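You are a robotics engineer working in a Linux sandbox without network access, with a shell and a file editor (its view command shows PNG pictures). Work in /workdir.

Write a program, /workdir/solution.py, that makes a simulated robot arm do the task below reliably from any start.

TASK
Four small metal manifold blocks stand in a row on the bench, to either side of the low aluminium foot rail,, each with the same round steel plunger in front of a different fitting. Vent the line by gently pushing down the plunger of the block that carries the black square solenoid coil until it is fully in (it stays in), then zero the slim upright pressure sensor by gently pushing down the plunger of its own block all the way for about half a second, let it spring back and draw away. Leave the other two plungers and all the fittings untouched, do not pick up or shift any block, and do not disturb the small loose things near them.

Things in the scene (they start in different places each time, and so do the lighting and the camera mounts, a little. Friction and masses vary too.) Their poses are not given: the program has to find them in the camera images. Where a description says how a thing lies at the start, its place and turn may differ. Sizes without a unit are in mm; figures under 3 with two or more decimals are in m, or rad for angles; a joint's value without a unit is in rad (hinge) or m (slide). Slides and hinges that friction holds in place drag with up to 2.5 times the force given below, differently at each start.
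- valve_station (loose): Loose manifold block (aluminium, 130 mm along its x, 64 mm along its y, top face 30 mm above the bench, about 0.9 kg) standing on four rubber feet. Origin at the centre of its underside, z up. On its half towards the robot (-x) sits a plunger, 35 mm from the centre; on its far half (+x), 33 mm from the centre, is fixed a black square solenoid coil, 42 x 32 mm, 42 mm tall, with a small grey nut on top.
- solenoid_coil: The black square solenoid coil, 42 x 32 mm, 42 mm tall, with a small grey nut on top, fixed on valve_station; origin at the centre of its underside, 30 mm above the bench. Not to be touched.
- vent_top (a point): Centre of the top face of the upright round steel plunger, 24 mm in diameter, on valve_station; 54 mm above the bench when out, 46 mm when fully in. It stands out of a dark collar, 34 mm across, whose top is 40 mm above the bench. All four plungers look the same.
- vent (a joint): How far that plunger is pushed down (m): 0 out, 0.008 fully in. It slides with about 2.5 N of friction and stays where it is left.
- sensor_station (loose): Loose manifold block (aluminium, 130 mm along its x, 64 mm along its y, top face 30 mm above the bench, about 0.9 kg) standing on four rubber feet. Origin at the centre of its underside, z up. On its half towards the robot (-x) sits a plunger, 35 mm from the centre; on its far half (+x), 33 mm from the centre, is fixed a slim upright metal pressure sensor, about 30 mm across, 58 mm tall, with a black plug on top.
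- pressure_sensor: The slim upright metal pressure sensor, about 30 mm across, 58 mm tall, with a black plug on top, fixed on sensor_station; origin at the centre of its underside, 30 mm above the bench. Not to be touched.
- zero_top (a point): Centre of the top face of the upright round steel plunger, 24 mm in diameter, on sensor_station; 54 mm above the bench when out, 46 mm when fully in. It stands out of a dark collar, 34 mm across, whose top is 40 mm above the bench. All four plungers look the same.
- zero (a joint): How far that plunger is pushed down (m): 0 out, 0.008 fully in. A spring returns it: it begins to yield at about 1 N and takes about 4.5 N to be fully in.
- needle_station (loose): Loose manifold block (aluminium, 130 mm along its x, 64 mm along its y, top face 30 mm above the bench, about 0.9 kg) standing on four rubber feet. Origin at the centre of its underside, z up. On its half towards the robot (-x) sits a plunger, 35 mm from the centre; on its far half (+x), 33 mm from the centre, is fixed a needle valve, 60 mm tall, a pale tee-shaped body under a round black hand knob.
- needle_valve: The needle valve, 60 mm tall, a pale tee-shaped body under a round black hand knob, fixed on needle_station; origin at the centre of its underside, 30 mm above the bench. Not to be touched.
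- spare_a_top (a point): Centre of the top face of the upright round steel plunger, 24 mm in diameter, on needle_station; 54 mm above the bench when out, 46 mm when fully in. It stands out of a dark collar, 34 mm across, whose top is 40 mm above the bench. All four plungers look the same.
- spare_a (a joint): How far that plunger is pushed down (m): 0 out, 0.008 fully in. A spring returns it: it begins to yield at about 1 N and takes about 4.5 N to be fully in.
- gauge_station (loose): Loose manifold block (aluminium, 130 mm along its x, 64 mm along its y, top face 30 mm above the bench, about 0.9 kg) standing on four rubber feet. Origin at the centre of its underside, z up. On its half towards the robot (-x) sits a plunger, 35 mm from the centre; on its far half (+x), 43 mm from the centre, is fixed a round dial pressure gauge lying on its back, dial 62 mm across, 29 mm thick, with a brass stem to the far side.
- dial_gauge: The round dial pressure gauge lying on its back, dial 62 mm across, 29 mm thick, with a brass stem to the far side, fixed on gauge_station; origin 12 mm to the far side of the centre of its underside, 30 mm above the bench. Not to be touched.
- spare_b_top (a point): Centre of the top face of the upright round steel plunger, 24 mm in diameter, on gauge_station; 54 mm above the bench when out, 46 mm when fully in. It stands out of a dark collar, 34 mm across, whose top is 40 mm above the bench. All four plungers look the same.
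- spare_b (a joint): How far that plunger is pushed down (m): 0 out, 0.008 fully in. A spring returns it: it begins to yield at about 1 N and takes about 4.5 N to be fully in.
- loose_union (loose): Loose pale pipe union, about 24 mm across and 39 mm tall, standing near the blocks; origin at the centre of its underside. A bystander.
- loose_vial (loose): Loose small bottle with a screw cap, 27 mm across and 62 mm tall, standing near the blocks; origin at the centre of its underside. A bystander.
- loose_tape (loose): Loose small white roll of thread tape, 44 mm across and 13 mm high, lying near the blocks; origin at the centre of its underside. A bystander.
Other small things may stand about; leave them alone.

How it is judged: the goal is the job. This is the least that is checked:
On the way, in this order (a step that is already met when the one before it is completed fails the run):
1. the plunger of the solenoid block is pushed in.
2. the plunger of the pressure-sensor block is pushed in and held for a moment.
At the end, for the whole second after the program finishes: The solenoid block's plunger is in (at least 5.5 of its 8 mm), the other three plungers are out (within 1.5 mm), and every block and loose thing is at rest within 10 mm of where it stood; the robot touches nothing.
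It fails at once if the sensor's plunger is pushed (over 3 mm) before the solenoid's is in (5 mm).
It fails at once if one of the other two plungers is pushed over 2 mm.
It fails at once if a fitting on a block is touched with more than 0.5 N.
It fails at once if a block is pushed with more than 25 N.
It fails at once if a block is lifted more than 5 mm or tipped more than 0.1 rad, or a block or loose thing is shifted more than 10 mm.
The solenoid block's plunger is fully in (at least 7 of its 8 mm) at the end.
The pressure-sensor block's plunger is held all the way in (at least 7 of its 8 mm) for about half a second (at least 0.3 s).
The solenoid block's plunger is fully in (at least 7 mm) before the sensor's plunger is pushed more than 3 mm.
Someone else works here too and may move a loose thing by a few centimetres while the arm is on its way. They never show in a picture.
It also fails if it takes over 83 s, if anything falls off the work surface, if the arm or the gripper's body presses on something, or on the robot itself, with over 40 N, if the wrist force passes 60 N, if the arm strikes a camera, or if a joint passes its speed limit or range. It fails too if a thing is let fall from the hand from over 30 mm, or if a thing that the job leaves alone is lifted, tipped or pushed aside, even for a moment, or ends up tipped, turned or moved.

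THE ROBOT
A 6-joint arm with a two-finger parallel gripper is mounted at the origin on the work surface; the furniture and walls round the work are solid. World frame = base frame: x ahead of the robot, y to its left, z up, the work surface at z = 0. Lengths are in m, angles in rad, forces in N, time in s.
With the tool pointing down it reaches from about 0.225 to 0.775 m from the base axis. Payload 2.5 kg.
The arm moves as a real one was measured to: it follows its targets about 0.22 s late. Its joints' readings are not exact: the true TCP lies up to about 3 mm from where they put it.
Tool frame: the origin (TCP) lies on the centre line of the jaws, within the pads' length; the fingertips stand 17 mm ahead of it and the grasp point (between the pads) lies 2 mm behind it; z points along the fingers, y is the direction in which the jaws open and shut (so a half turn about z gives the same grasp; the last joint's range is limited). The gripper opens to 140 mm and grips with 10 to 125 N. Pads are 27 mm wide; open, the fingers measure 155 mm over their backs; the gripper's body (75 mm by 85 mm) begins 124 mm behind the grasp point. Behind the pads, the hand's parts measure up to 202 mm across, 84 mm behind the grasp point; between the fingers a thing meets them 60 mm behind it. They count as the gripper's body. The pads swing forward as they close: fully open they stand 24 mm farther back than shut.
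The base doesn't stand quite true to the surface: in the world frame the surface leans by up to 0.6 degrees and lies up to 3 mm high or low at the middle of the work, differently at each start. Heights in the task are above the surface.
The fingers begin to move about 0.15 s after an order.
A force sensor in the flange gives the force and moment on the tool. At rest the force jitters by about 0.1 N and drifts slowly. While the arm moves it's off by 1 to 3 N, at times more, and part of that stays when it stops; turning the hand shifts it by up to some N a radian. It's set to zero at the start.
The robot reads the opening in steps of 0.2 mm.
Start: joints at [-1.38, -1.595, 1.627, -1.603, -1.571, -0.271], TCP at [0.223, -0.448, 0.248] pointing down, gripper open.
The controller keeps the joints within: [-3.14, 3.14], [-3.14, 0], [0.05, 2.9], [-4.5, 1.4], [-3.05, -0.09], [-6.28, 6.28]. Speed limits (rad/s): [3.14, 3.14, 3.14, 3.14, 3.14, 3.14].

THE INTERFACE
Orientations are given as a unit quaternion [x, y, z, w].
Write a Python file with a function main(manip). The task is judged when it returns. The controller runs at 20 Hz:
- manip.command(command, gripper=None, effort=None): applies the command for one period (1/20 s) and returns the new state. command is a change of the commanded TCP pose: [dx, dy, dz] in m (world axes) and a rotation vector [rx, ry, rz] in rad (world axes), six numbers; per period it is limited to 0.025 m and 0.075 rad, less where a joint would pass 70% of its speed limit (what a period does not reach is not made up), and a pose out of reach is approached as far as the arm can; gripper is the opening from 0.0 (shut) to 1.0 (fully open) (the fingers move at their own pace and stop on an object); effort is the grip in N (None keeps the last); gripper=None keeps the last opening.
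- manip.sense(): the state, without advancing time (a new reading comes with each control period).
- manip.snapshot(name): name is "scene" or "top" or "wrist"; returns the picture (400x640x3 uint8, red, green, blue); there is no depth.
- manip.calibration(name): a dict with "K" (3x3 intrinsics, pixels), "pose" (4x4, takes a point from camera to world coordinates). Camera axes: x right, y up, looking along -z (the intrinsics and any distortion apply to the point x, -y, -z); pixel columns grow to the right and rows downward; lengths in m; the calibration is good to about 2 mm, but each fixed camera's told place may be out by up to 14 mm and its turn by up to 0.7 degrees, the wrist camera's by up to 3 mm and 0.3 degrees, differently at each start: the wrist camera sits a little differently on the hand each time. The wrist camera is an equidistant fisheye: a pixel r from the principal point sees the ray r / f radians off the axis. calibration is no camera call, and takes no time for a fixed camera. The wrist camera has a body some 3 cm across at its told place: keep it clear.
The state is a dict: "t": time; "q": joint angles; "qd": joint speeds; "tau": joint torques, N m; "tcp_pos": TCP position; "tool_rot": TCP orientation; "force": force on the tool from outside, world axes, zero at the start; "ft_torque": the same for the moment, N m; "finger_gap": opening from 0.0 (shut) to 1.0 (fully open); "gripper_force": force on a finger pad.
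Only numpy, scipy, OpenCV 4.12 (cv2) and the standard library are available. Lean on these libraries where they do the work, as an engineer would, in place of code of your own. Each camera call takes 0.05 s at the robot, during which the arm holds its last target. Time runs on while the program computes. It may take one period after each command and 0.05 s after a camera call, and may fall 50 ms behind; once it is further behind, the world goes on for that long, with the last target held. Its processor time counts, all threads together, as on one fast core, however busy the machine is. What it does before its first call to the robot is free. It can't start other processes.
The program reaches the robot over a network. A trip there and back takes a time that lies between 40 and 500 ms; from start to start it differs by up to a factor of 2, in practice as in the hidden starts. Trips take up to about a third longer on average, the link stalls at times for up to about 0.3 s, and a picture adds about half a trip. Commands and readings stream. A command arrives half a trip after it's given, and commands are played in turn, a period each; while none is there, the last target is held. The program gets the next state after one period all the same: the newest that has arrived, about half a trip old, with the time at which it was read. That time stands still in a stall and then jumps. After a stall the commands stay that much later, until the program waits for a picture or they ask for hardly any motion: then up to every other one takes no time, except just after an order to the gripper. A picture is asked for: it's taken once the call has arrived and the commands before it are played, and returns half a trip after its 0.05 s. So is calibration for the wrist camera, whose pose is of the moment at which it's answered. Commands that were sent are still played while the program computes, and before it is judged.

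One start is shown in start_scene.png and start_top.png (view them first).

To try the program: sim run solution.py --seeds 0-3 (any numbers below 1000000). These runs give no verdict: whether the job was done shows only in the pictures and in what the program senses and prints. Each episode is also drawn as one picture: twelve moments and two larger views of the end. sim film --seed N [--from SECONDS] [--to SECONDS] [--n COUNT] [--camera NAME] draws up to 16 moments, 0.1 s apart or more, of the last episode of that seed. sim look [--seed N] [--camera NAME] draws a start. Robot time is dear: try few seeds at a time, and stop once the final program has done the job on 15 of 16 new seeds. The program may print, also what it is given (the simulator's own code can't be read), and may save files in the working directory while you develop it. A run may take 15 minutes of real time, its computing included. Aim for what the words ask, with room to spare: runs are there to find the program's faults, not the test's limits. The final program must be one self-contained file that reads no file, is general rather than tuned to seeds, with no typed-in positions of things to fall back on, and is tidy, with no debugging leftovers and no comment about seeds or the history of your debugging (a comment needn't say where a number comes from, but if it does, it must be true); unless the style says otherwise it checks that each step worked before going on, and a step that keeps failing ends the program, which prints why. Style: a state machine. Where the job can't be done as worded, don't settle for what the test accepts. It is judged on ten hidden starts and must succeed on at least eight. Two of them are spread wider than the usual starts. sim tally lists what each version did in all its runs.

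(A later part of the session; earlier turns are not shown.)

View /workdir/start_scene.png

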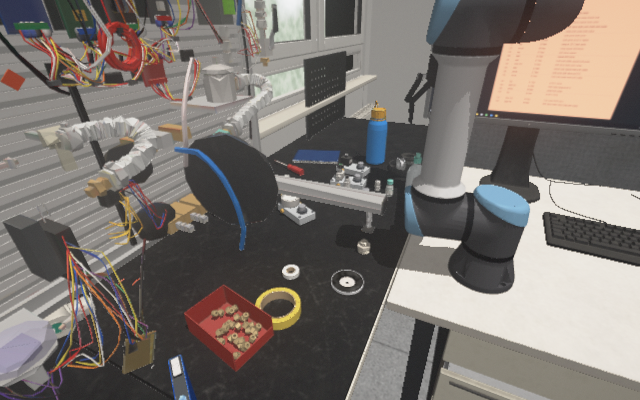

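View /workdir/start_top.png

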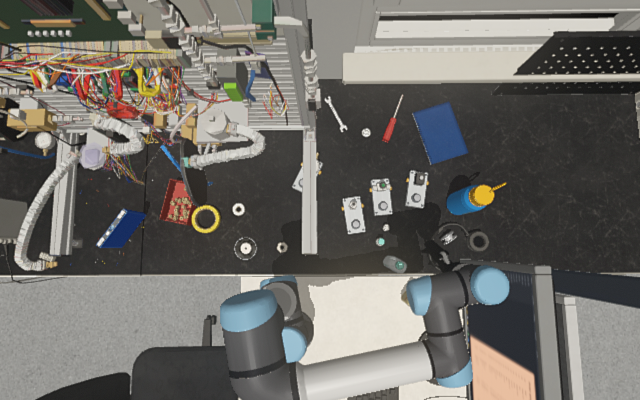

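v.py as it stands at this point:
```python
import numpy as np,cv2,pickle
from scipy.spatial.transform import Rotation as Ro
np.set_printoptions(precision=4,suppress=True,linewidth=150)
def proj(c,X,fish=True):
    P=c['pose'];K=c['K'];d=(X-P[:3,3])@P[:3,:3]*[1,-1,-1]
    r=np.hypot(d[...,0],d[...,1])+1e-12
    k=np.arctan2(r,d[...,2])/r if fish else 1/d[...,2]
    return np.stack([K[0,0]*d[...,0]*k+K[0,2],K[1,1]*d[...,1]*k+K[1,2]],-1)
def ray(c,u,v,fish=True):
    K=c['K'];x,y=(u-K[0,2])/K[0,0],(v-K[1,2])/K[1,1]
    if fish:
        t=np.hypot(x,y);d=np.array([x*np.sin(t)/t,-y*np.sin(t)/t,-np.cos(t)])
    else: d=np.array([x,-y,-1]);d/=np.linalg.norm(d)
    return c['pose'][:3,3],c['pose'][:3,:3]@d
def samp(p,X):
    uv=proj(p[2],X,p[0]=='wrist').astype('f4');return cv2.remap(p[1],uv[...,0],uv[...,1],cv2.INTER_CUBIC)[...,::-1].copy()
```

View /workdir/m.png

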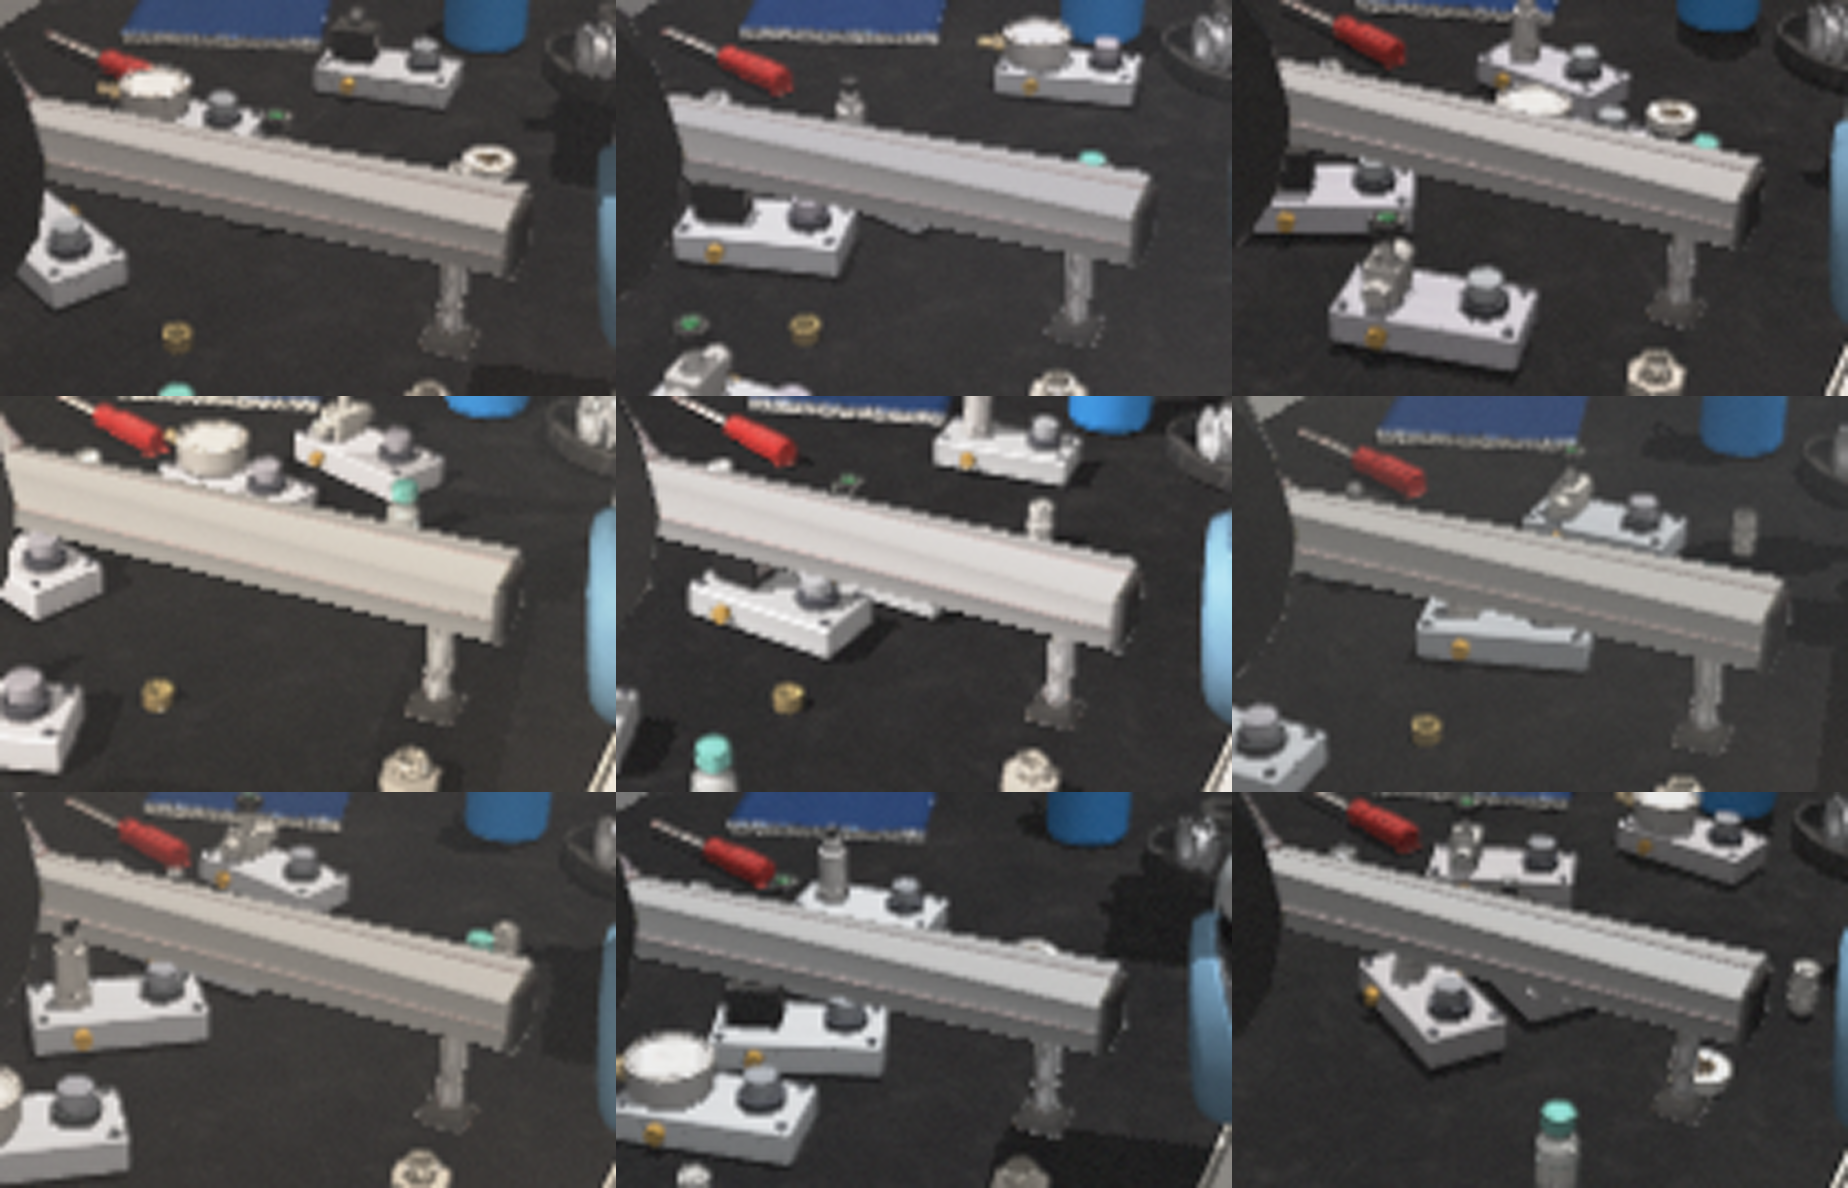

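```bash
cd /workdir; sim run e2.py --seeds 14; cat > show.py <<'E'
import cv2,numpy as np,pickle,sys
P=pickle.load(open(sys.argv[1],'rb'))[0]
ims=[p[1][...,::-1] for p in P];ims+=[ims[0]*0]*(-len(ims)%3)
cv2.imwrite('m.png',np.vstack([np.hstack(ims[i:i+3]) for i in range(0,len(ims),3)]))
E
python3 show.py d/e2.pk
```

View /workdir/m.png

```text
seed 14: ran (39.25 s)
  peaks (forces smoothed over 0.04 s; joint_speed as a share of its limit): {'wrist_N': 0.86, 'joint_speed': 0.31}
  printed:
    pic 1 4.3583 [-0.  0. -0.] [ 0.4165 -0.0941  0.1773] [-0.9077 -1.5157  1.6706 -1.7257 -1.5708 -0.9077]
    pic 2 6.7417 [-0.  0. -0.] [ 0.8047 -0.1855  0.1364] [-0.7198 -1.6719  1.8747 -1.7736 -1.5708 -0.7198]
    pic 3 9.675 [-0.  0. -0.] [ 0.6912  1.4415 -0.1754] [-0.9984 -1.2819  1.6124 -1.1879 -1.1718 -1.1489]
    13.57 [ 0.36   -0.065   0.1457] [ 0.36  -0.065  0.146] [ 0.   -0.11  0.17]
    13.83 [ 0.36   -0.065   0.1445] [ 0.36  -0.065  0.146] [ 0.15 -0.02  0.15]
    14.08 [ 0.36   -0.065   0.1432] [ 0.36   -0.065   0.1458] [ 0.36  0.02 -0.07]
    14.32 [ 0.36  -0.065  0.142] [ 0.36   -0.065   0.1448] [ 0.88 -0.   -0.53]
    14.57 [ 0.36   -0.065   0.1407] [ 0.36   -0.065   0.1435] [ 0.38 -0.5  -0.88]
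    14.82 [ 0.36   -0.065   0.1395] [ 0.36   -0.065   0.1423] [ 0.56 -0.69 -0.23]
    15.07 [ 0.36   -0.065   0.1382] [ 0.36  -0.065  0.141] [ 0.58 -0.97 -0.22]
    15.12 [ 0.36  -0.065  0.138] [ 0.36   -0.065   0.1408] [ 0.96 -1.14 -0.23]
    15.32 [ 0.36  -0.065  0.137] [ 0.36   -0.065   0.1398] [ 0.88 -0.67  0.15]
    15.57 [ 0.36   -0.065   0.1357] [ 0.36   -0.065   0.1385] [ 0.61 -0.88  0.37]
    15.82 [ 0.36   -0.065   0.1345] [ 0.36   -0.065   0.1373] [-0.1  -0.53  0.33]
    16.07 [ 0.36   -0.065   0.1332] [ 0.36  -0.065  0.136] [ 0.02 -0.19 -0.13]
    16.32 [ 0.36  -0.065  0.132] [ 0.36   -0.065   0.1348] [ 0.47 -0.73 -0.25]
    16.57 [ 0.36   -0.065   0.1307] [ 0.36   -0.065   0.1335] [ 0.28 -0.87 -0.4 ]
    16.83 [ 0.36   -0.065   0.1295] [ 0.36   -0.065   0.1322] [ 0.21 -0.84  0.18]
    17.07 [ 0.36   -0.065   0.1282] [ 0.36  -0.065  0.131] [ 0.83 -0.63  0.24]
    17.32 [ 0.36  -0.065  0.127] [ 0.36   -0.065   0.1298] [ 0.29 -0.62 -0.06]
    17.57 [ 0.36   -0.065   0.1257] [ 0.36   -0.065   0.1285] [ 0.53 -0.73 -0.03]
    17.83 [ 0.36   -0.065   0.1245] [ 0.36   -0.065   0.1272] [-0.08 -0.4   0.2 ]
    18.07 [ 0.36   -0.065   0.1232] [ 0.36  -0.065  0.126] [ 0.37 -0.97 -0.15]
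    18.31 [ 0.36  -0.065  0.122] [ 0.36   -0.065   0.1249] [ 0.32 -0.85 -0.19]
    18.57 [ 0.36   -0.065   0.1215] [ 0.36   -0.065   0.1235] [ 0.45 -0.61 -0.41]
    18.63 [ 0.36  -0.065  0.122] [ 0.36   -0.065   0.1232] [ 0.9  -0.53 -0.21]
    18.68 [ 0.36   -0.065   0.1225] [ 0.36  -0.065  0.123] [ 0.4  -0.79 -0.14]
    18.73 [ 0.36  -0.065  0.123] [ 0.36   -0.065   0.1228] [ 0.63 -0.63  0.06]
    18.77 [ 0.36   -0.065   0.1235] [ 0.36   -0.065   0.1226] [ 0.49 -0.74  0.08]
    18.82 [ 0.36  -0.065  0.124] [ 0.36   -0.065   0.1223] [ 0.36 -0.68 -0.12]
    18.88 [ 0.36   -0.065   0.1245] [ 0.36  -0.065  0.122] [ 0.63 -0.95  0.12]
    18.92 [ 0.36  -0.065  0.125] [ 0.36   -0.065   0.1218] [ 0.62 -0.77 -0.11]
    18.96 [ 0.36   -0.065   0.1255] [ 0.36   -0.065   0.1216] [ 0.28 -0.75 -0.02]
    19.03 [ 0.36  -0.065  0.126] [ 0.36   -0.065   0.1216] [ 0.48 -0.75 -0.27]
    19.07 [ 0.36   -0.065   0.1265] [ 0.36   -0.065   0.1217] [ 0.61 -0.63 -0.4 ]
    19.11 [ 0.36  -0.065  0.127] [ 0.3599 -0.065   0.1218] [ 0.49 -0.96 -0.36]
    19.17 [ 0.36   -0.065   0.1275] [ 0.36   -0.065   0.1222] [ 0.66 -0.76 -0.02]
    19.22 [ 0.36  -0.065  0.128] [ 0.36   -0.065   0.1226] [ 0.4  -0.59 -0.49]
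    pic 4 22.15 [-0.  0. -0.] [ 1.0175 -0.0169 -0.1541] [-0.2108 -1.9284  2.0672 -1.7096 -1.5708 -0.2108]
    pic 6 25.8083 [-0.  0. -0.] [1.1908 0.1261 0.4527] [ 0.1203 -1.7609  2.3463 -2.5269 -2.1792 -0.5973]
    pic 7 29.8667 [-0. -0. -0.] [ 0.753  -0.1335 -0.1142] [ 0.5258 -1.8597  1.7152 -1.4262 -1.5708  0.5258]
    pic 9 34.2917 [-0.  0.  0.] [ 0.9309  0.4432 -1.0425] [ 0.7701 -1.6903  1.5318 -1.4122 -1.5708 -0.5299]
    pic 10 37.8 [-0.  0. -0.] [ 0.6101 -0.6117 -0.1243] [ 0.7701 -1.6903  1.5318 -1.4122 -1.5708  1.04  ]
seed 14 drawn, picture: /workdir/pics/film_3_14.png
1 run
```

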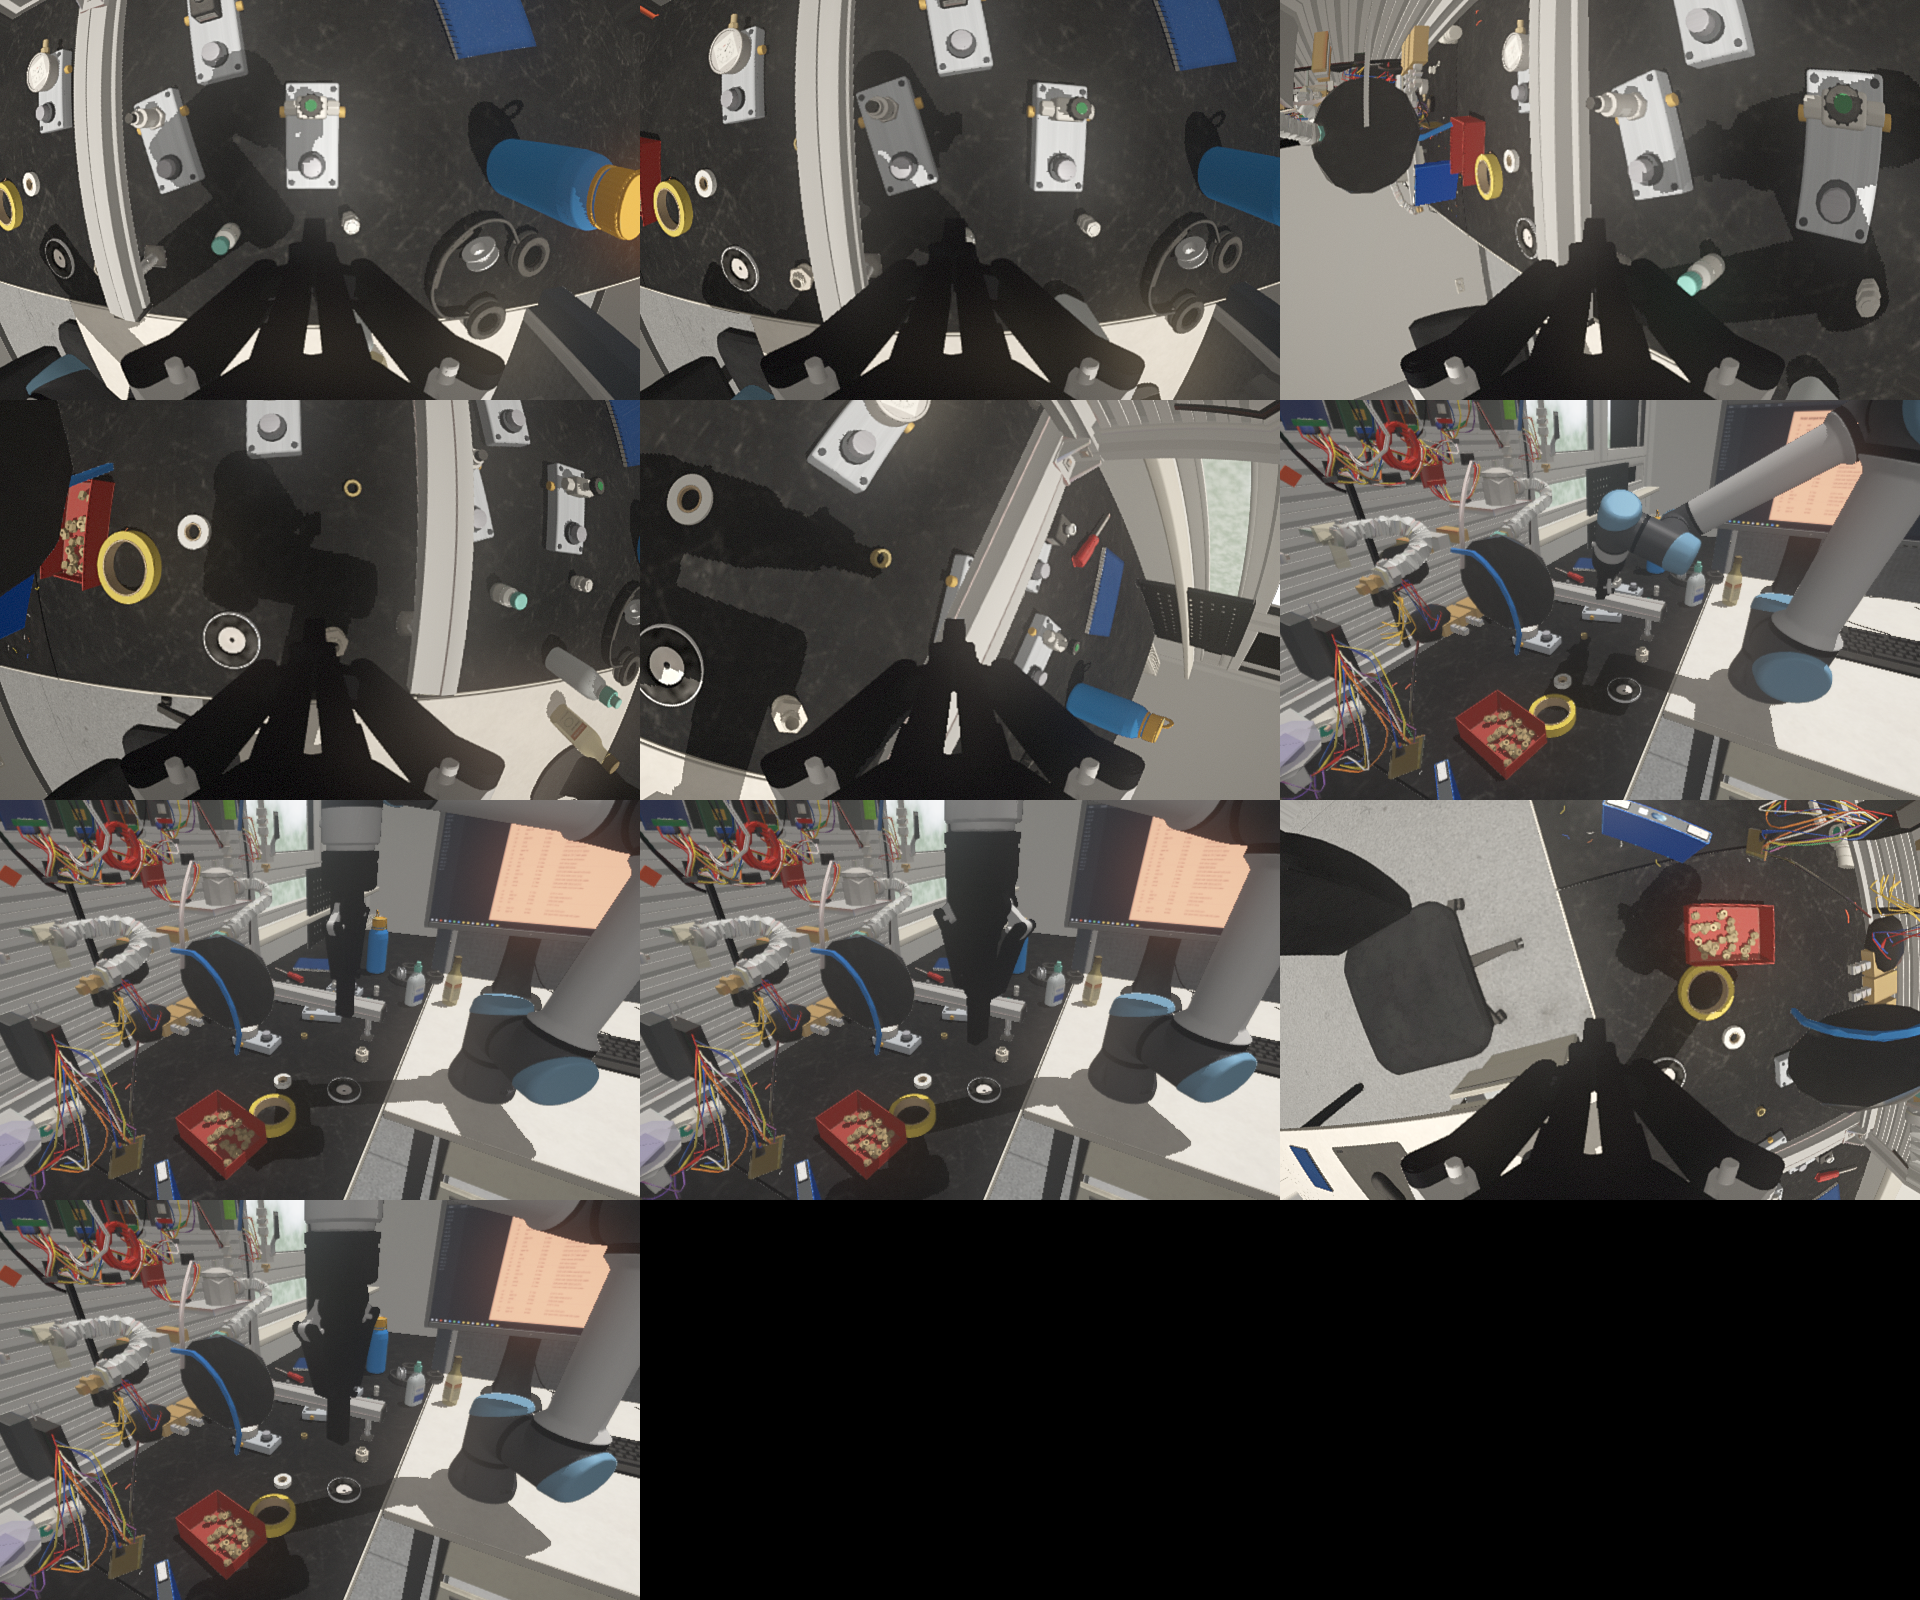

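```bash
cd /workdir; cat > t3.py <<'E'
from v import *
P,L=pickle.load(open('d/e1.pk','rb'));P2,L2=pickle.load(open('d/e2.pk','rb'));o=pickle.load(open('d/e0.pk','rb'))
def view(p,x,g=3,ax=1):
    a,z=np.meshgrid(np.arange(-.115,.115,.00025),np.arange(.03,-.19,-.00025))
    R=Ro.from_quat(p[3]['tool_rot']).as_matrix()
    X=np.stack([a*0+x,a,z] if ax else [a,a*0+x,z],-1)@R.T+p[3]['tcp_pos']
    im=(255*(samp(p,X)/255.)**.5).astype('u1')
    for k in range(20,920,40): cv2.line(im,(k,0),(k,880),(0,160,0));cv2.putText(im,str(-115+k//4),(k,10),0,.35,(0,255,255))
    for k in range(0,880,40): cv2.line(im,(0,k),(920,k),(0,160,0));cv2.putText(im,str(30-k//4),(0,k),0,.35,(0,255,255))
    return im
cv2.imwrite('m.png',np.vstack([np.hstack([view(('wrist',*o['wrist'],o['s']),.0135),view(P[0],.0135)]),np.hstack([view(P2[7],0),view(P2[9],0,ax=0)])]))
from scipy.optimize import least_squares
def fk(q,x):
    T=np.diag([-1.,-1,1,1])
    for t,d,a,al in zip(q,[x[0],0,0,x[1],x[2],x[3]],[0,x[4],x[5],0,0,0],[np.pi/2,0,0,np.pi/2,-np.pi/2,0]):
        c,s_,ca,sa=np.cos(t),np.sin(t),np.cos(al),np.sin(al)
        T=T@np.array([[c,-s_*ca,s_*sa,a*c],[s_,c*ca,-c*sa,a*s_],[0,sa,ca,d],[0,0,0,1]])
    return T
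S=[l[0] for l in (L+L2)[::20]]
r=least_squares(lambda x:np.concatenate([fk(s['q'],x)[:3,3]-s['tcp_pos'] for s in S]),[.16,.13,.1,.33,-.42,-.39]);print(r.x,abs(r.fun).max())
print(fk(S[9]['q'],r.x)[:3,:3].T@Ro.from_quat(S[9]['tool_rot']).as_matrix())
for p in (P[0],P2[0]):
    R=Ro.from_quat(p[3]['tool_rot']).as_matrix();T=p[2]['pose'];print(R.T@(T[:3,3]-p[3]['tcp_pos']),Ro.from_matrix(R.T@T[:3,:3]).as_rotvec(),p[2]['K'].ravel(),p[3]['finger_gap'])
E
python3 t3.py
```

View /workdir/m.png

```text
[ 0.163   0.134   0.1     0.3269 -0.425  -0.392 ] 6.111666728259024e-12
[[ 0.  1.  0.]
 [-1.  0. -0.]
 [-0. -0.  1.]]
[ 0.0787  0.0044 -0.2073] [2.0956 2.0954 0.2512] [309.7069   0.     318.1037   0.     309.7069 201.2373   0.       0.       1.    ] 0.0
[ 0.0787  0.0044 -0.2073] [2.0956 2.0954 0.2512] [309.7069   0.     318.1037   0.     309.7069 201.2373   0.       0.       1.    ] 0.0
```

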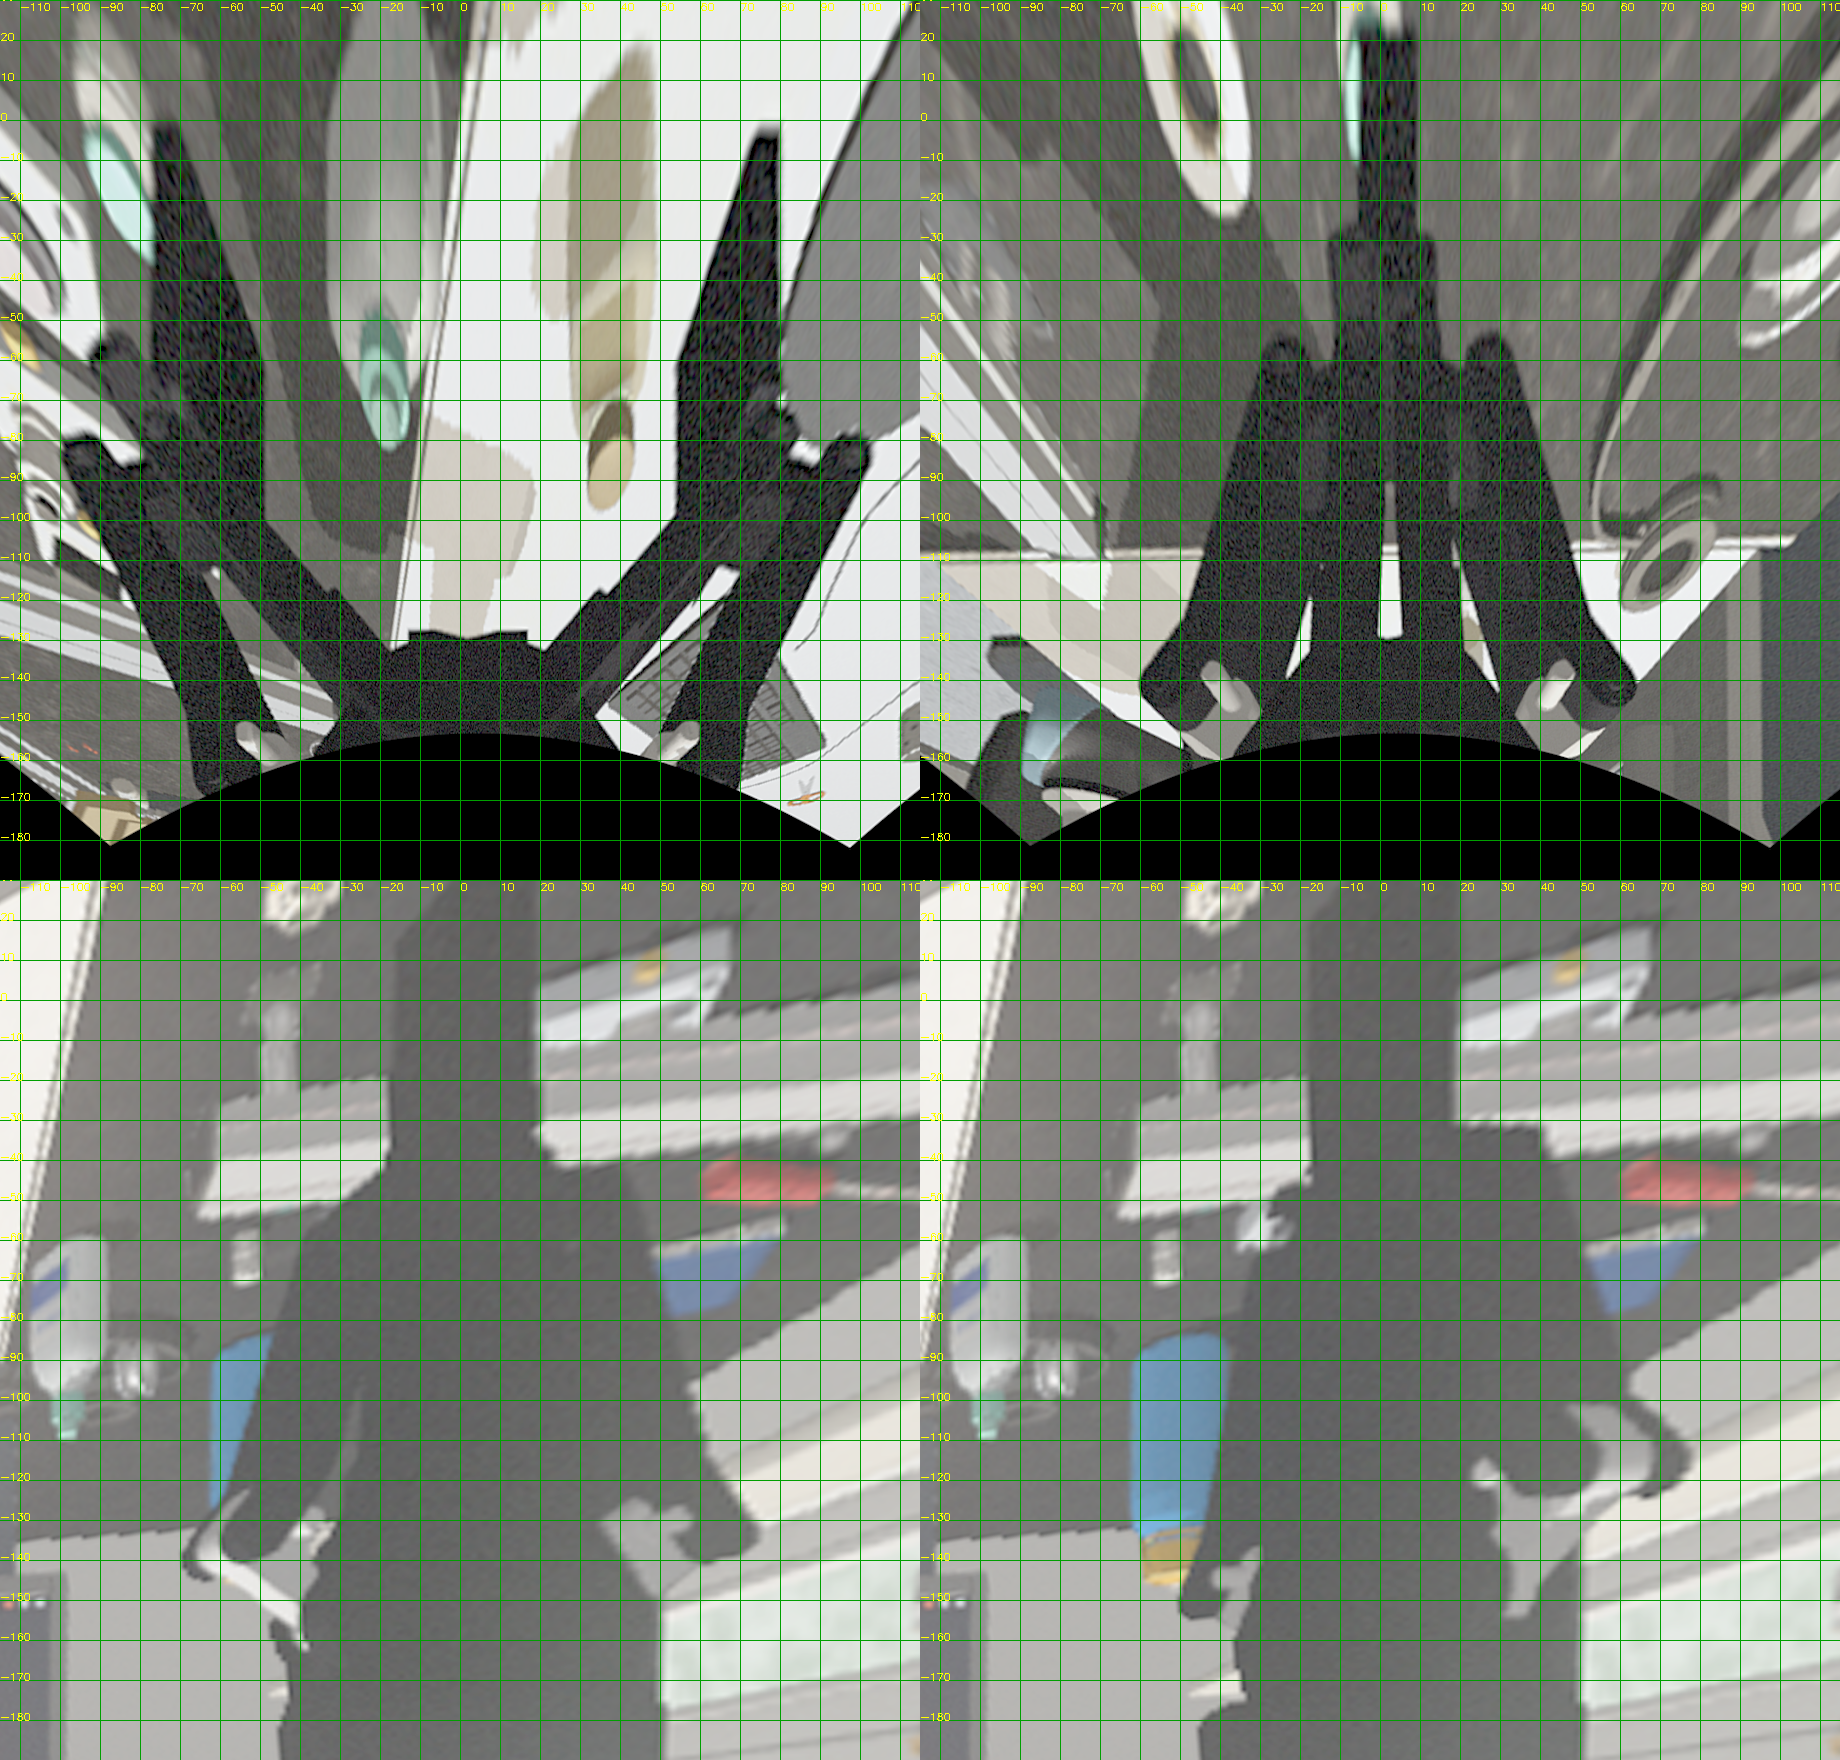

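```bash
cd /workdir; for s in $(seq 0 39); do f=$(sim look --seed $s --camera wrist | awk '{print $2}'); cp $f d/w$s.png; done; python3 -c "
import cv2,numpy as np
ims=np.array([cv2.imread(f'd/w{i}.png') for i in range(40)])
f=lambda im:cv2.resize((255*(im[210:400,60:580]/255.)**.5).astype('u1'),None,fx=1.8,fy=1.8,interpolation=cv2.INTER_CUBIC)
L=[f(ims.mean(0))]+[f(ims[i]) for i in (0,1,2,5,11,14,20,23,25)]
cv2.imwrite('m.png',np.vstack([np.hstack(L[i:i+2]) for i in range(0,10,2)]))"
cat > t4.py <<'E'
from v import *
P,L=pickle.load(open('d/e1.pk','rb'));P2,L2=pickle.load(open('d/e2.pk','rb'))
def g(p,s=2.5):
    im=cv2.resize((255*(p[1][...,::-1]/255.)**.7).astype('u1'),None,fx=s,fy=s,interpolation=cv2.INTER_CUBIC);return im
cv2.imwrite('a.png',np.vstack([g(P[8]),g(P[7])]))
E
python3 t4.py
```

View /workdir/m.png

View /workdir/a.png

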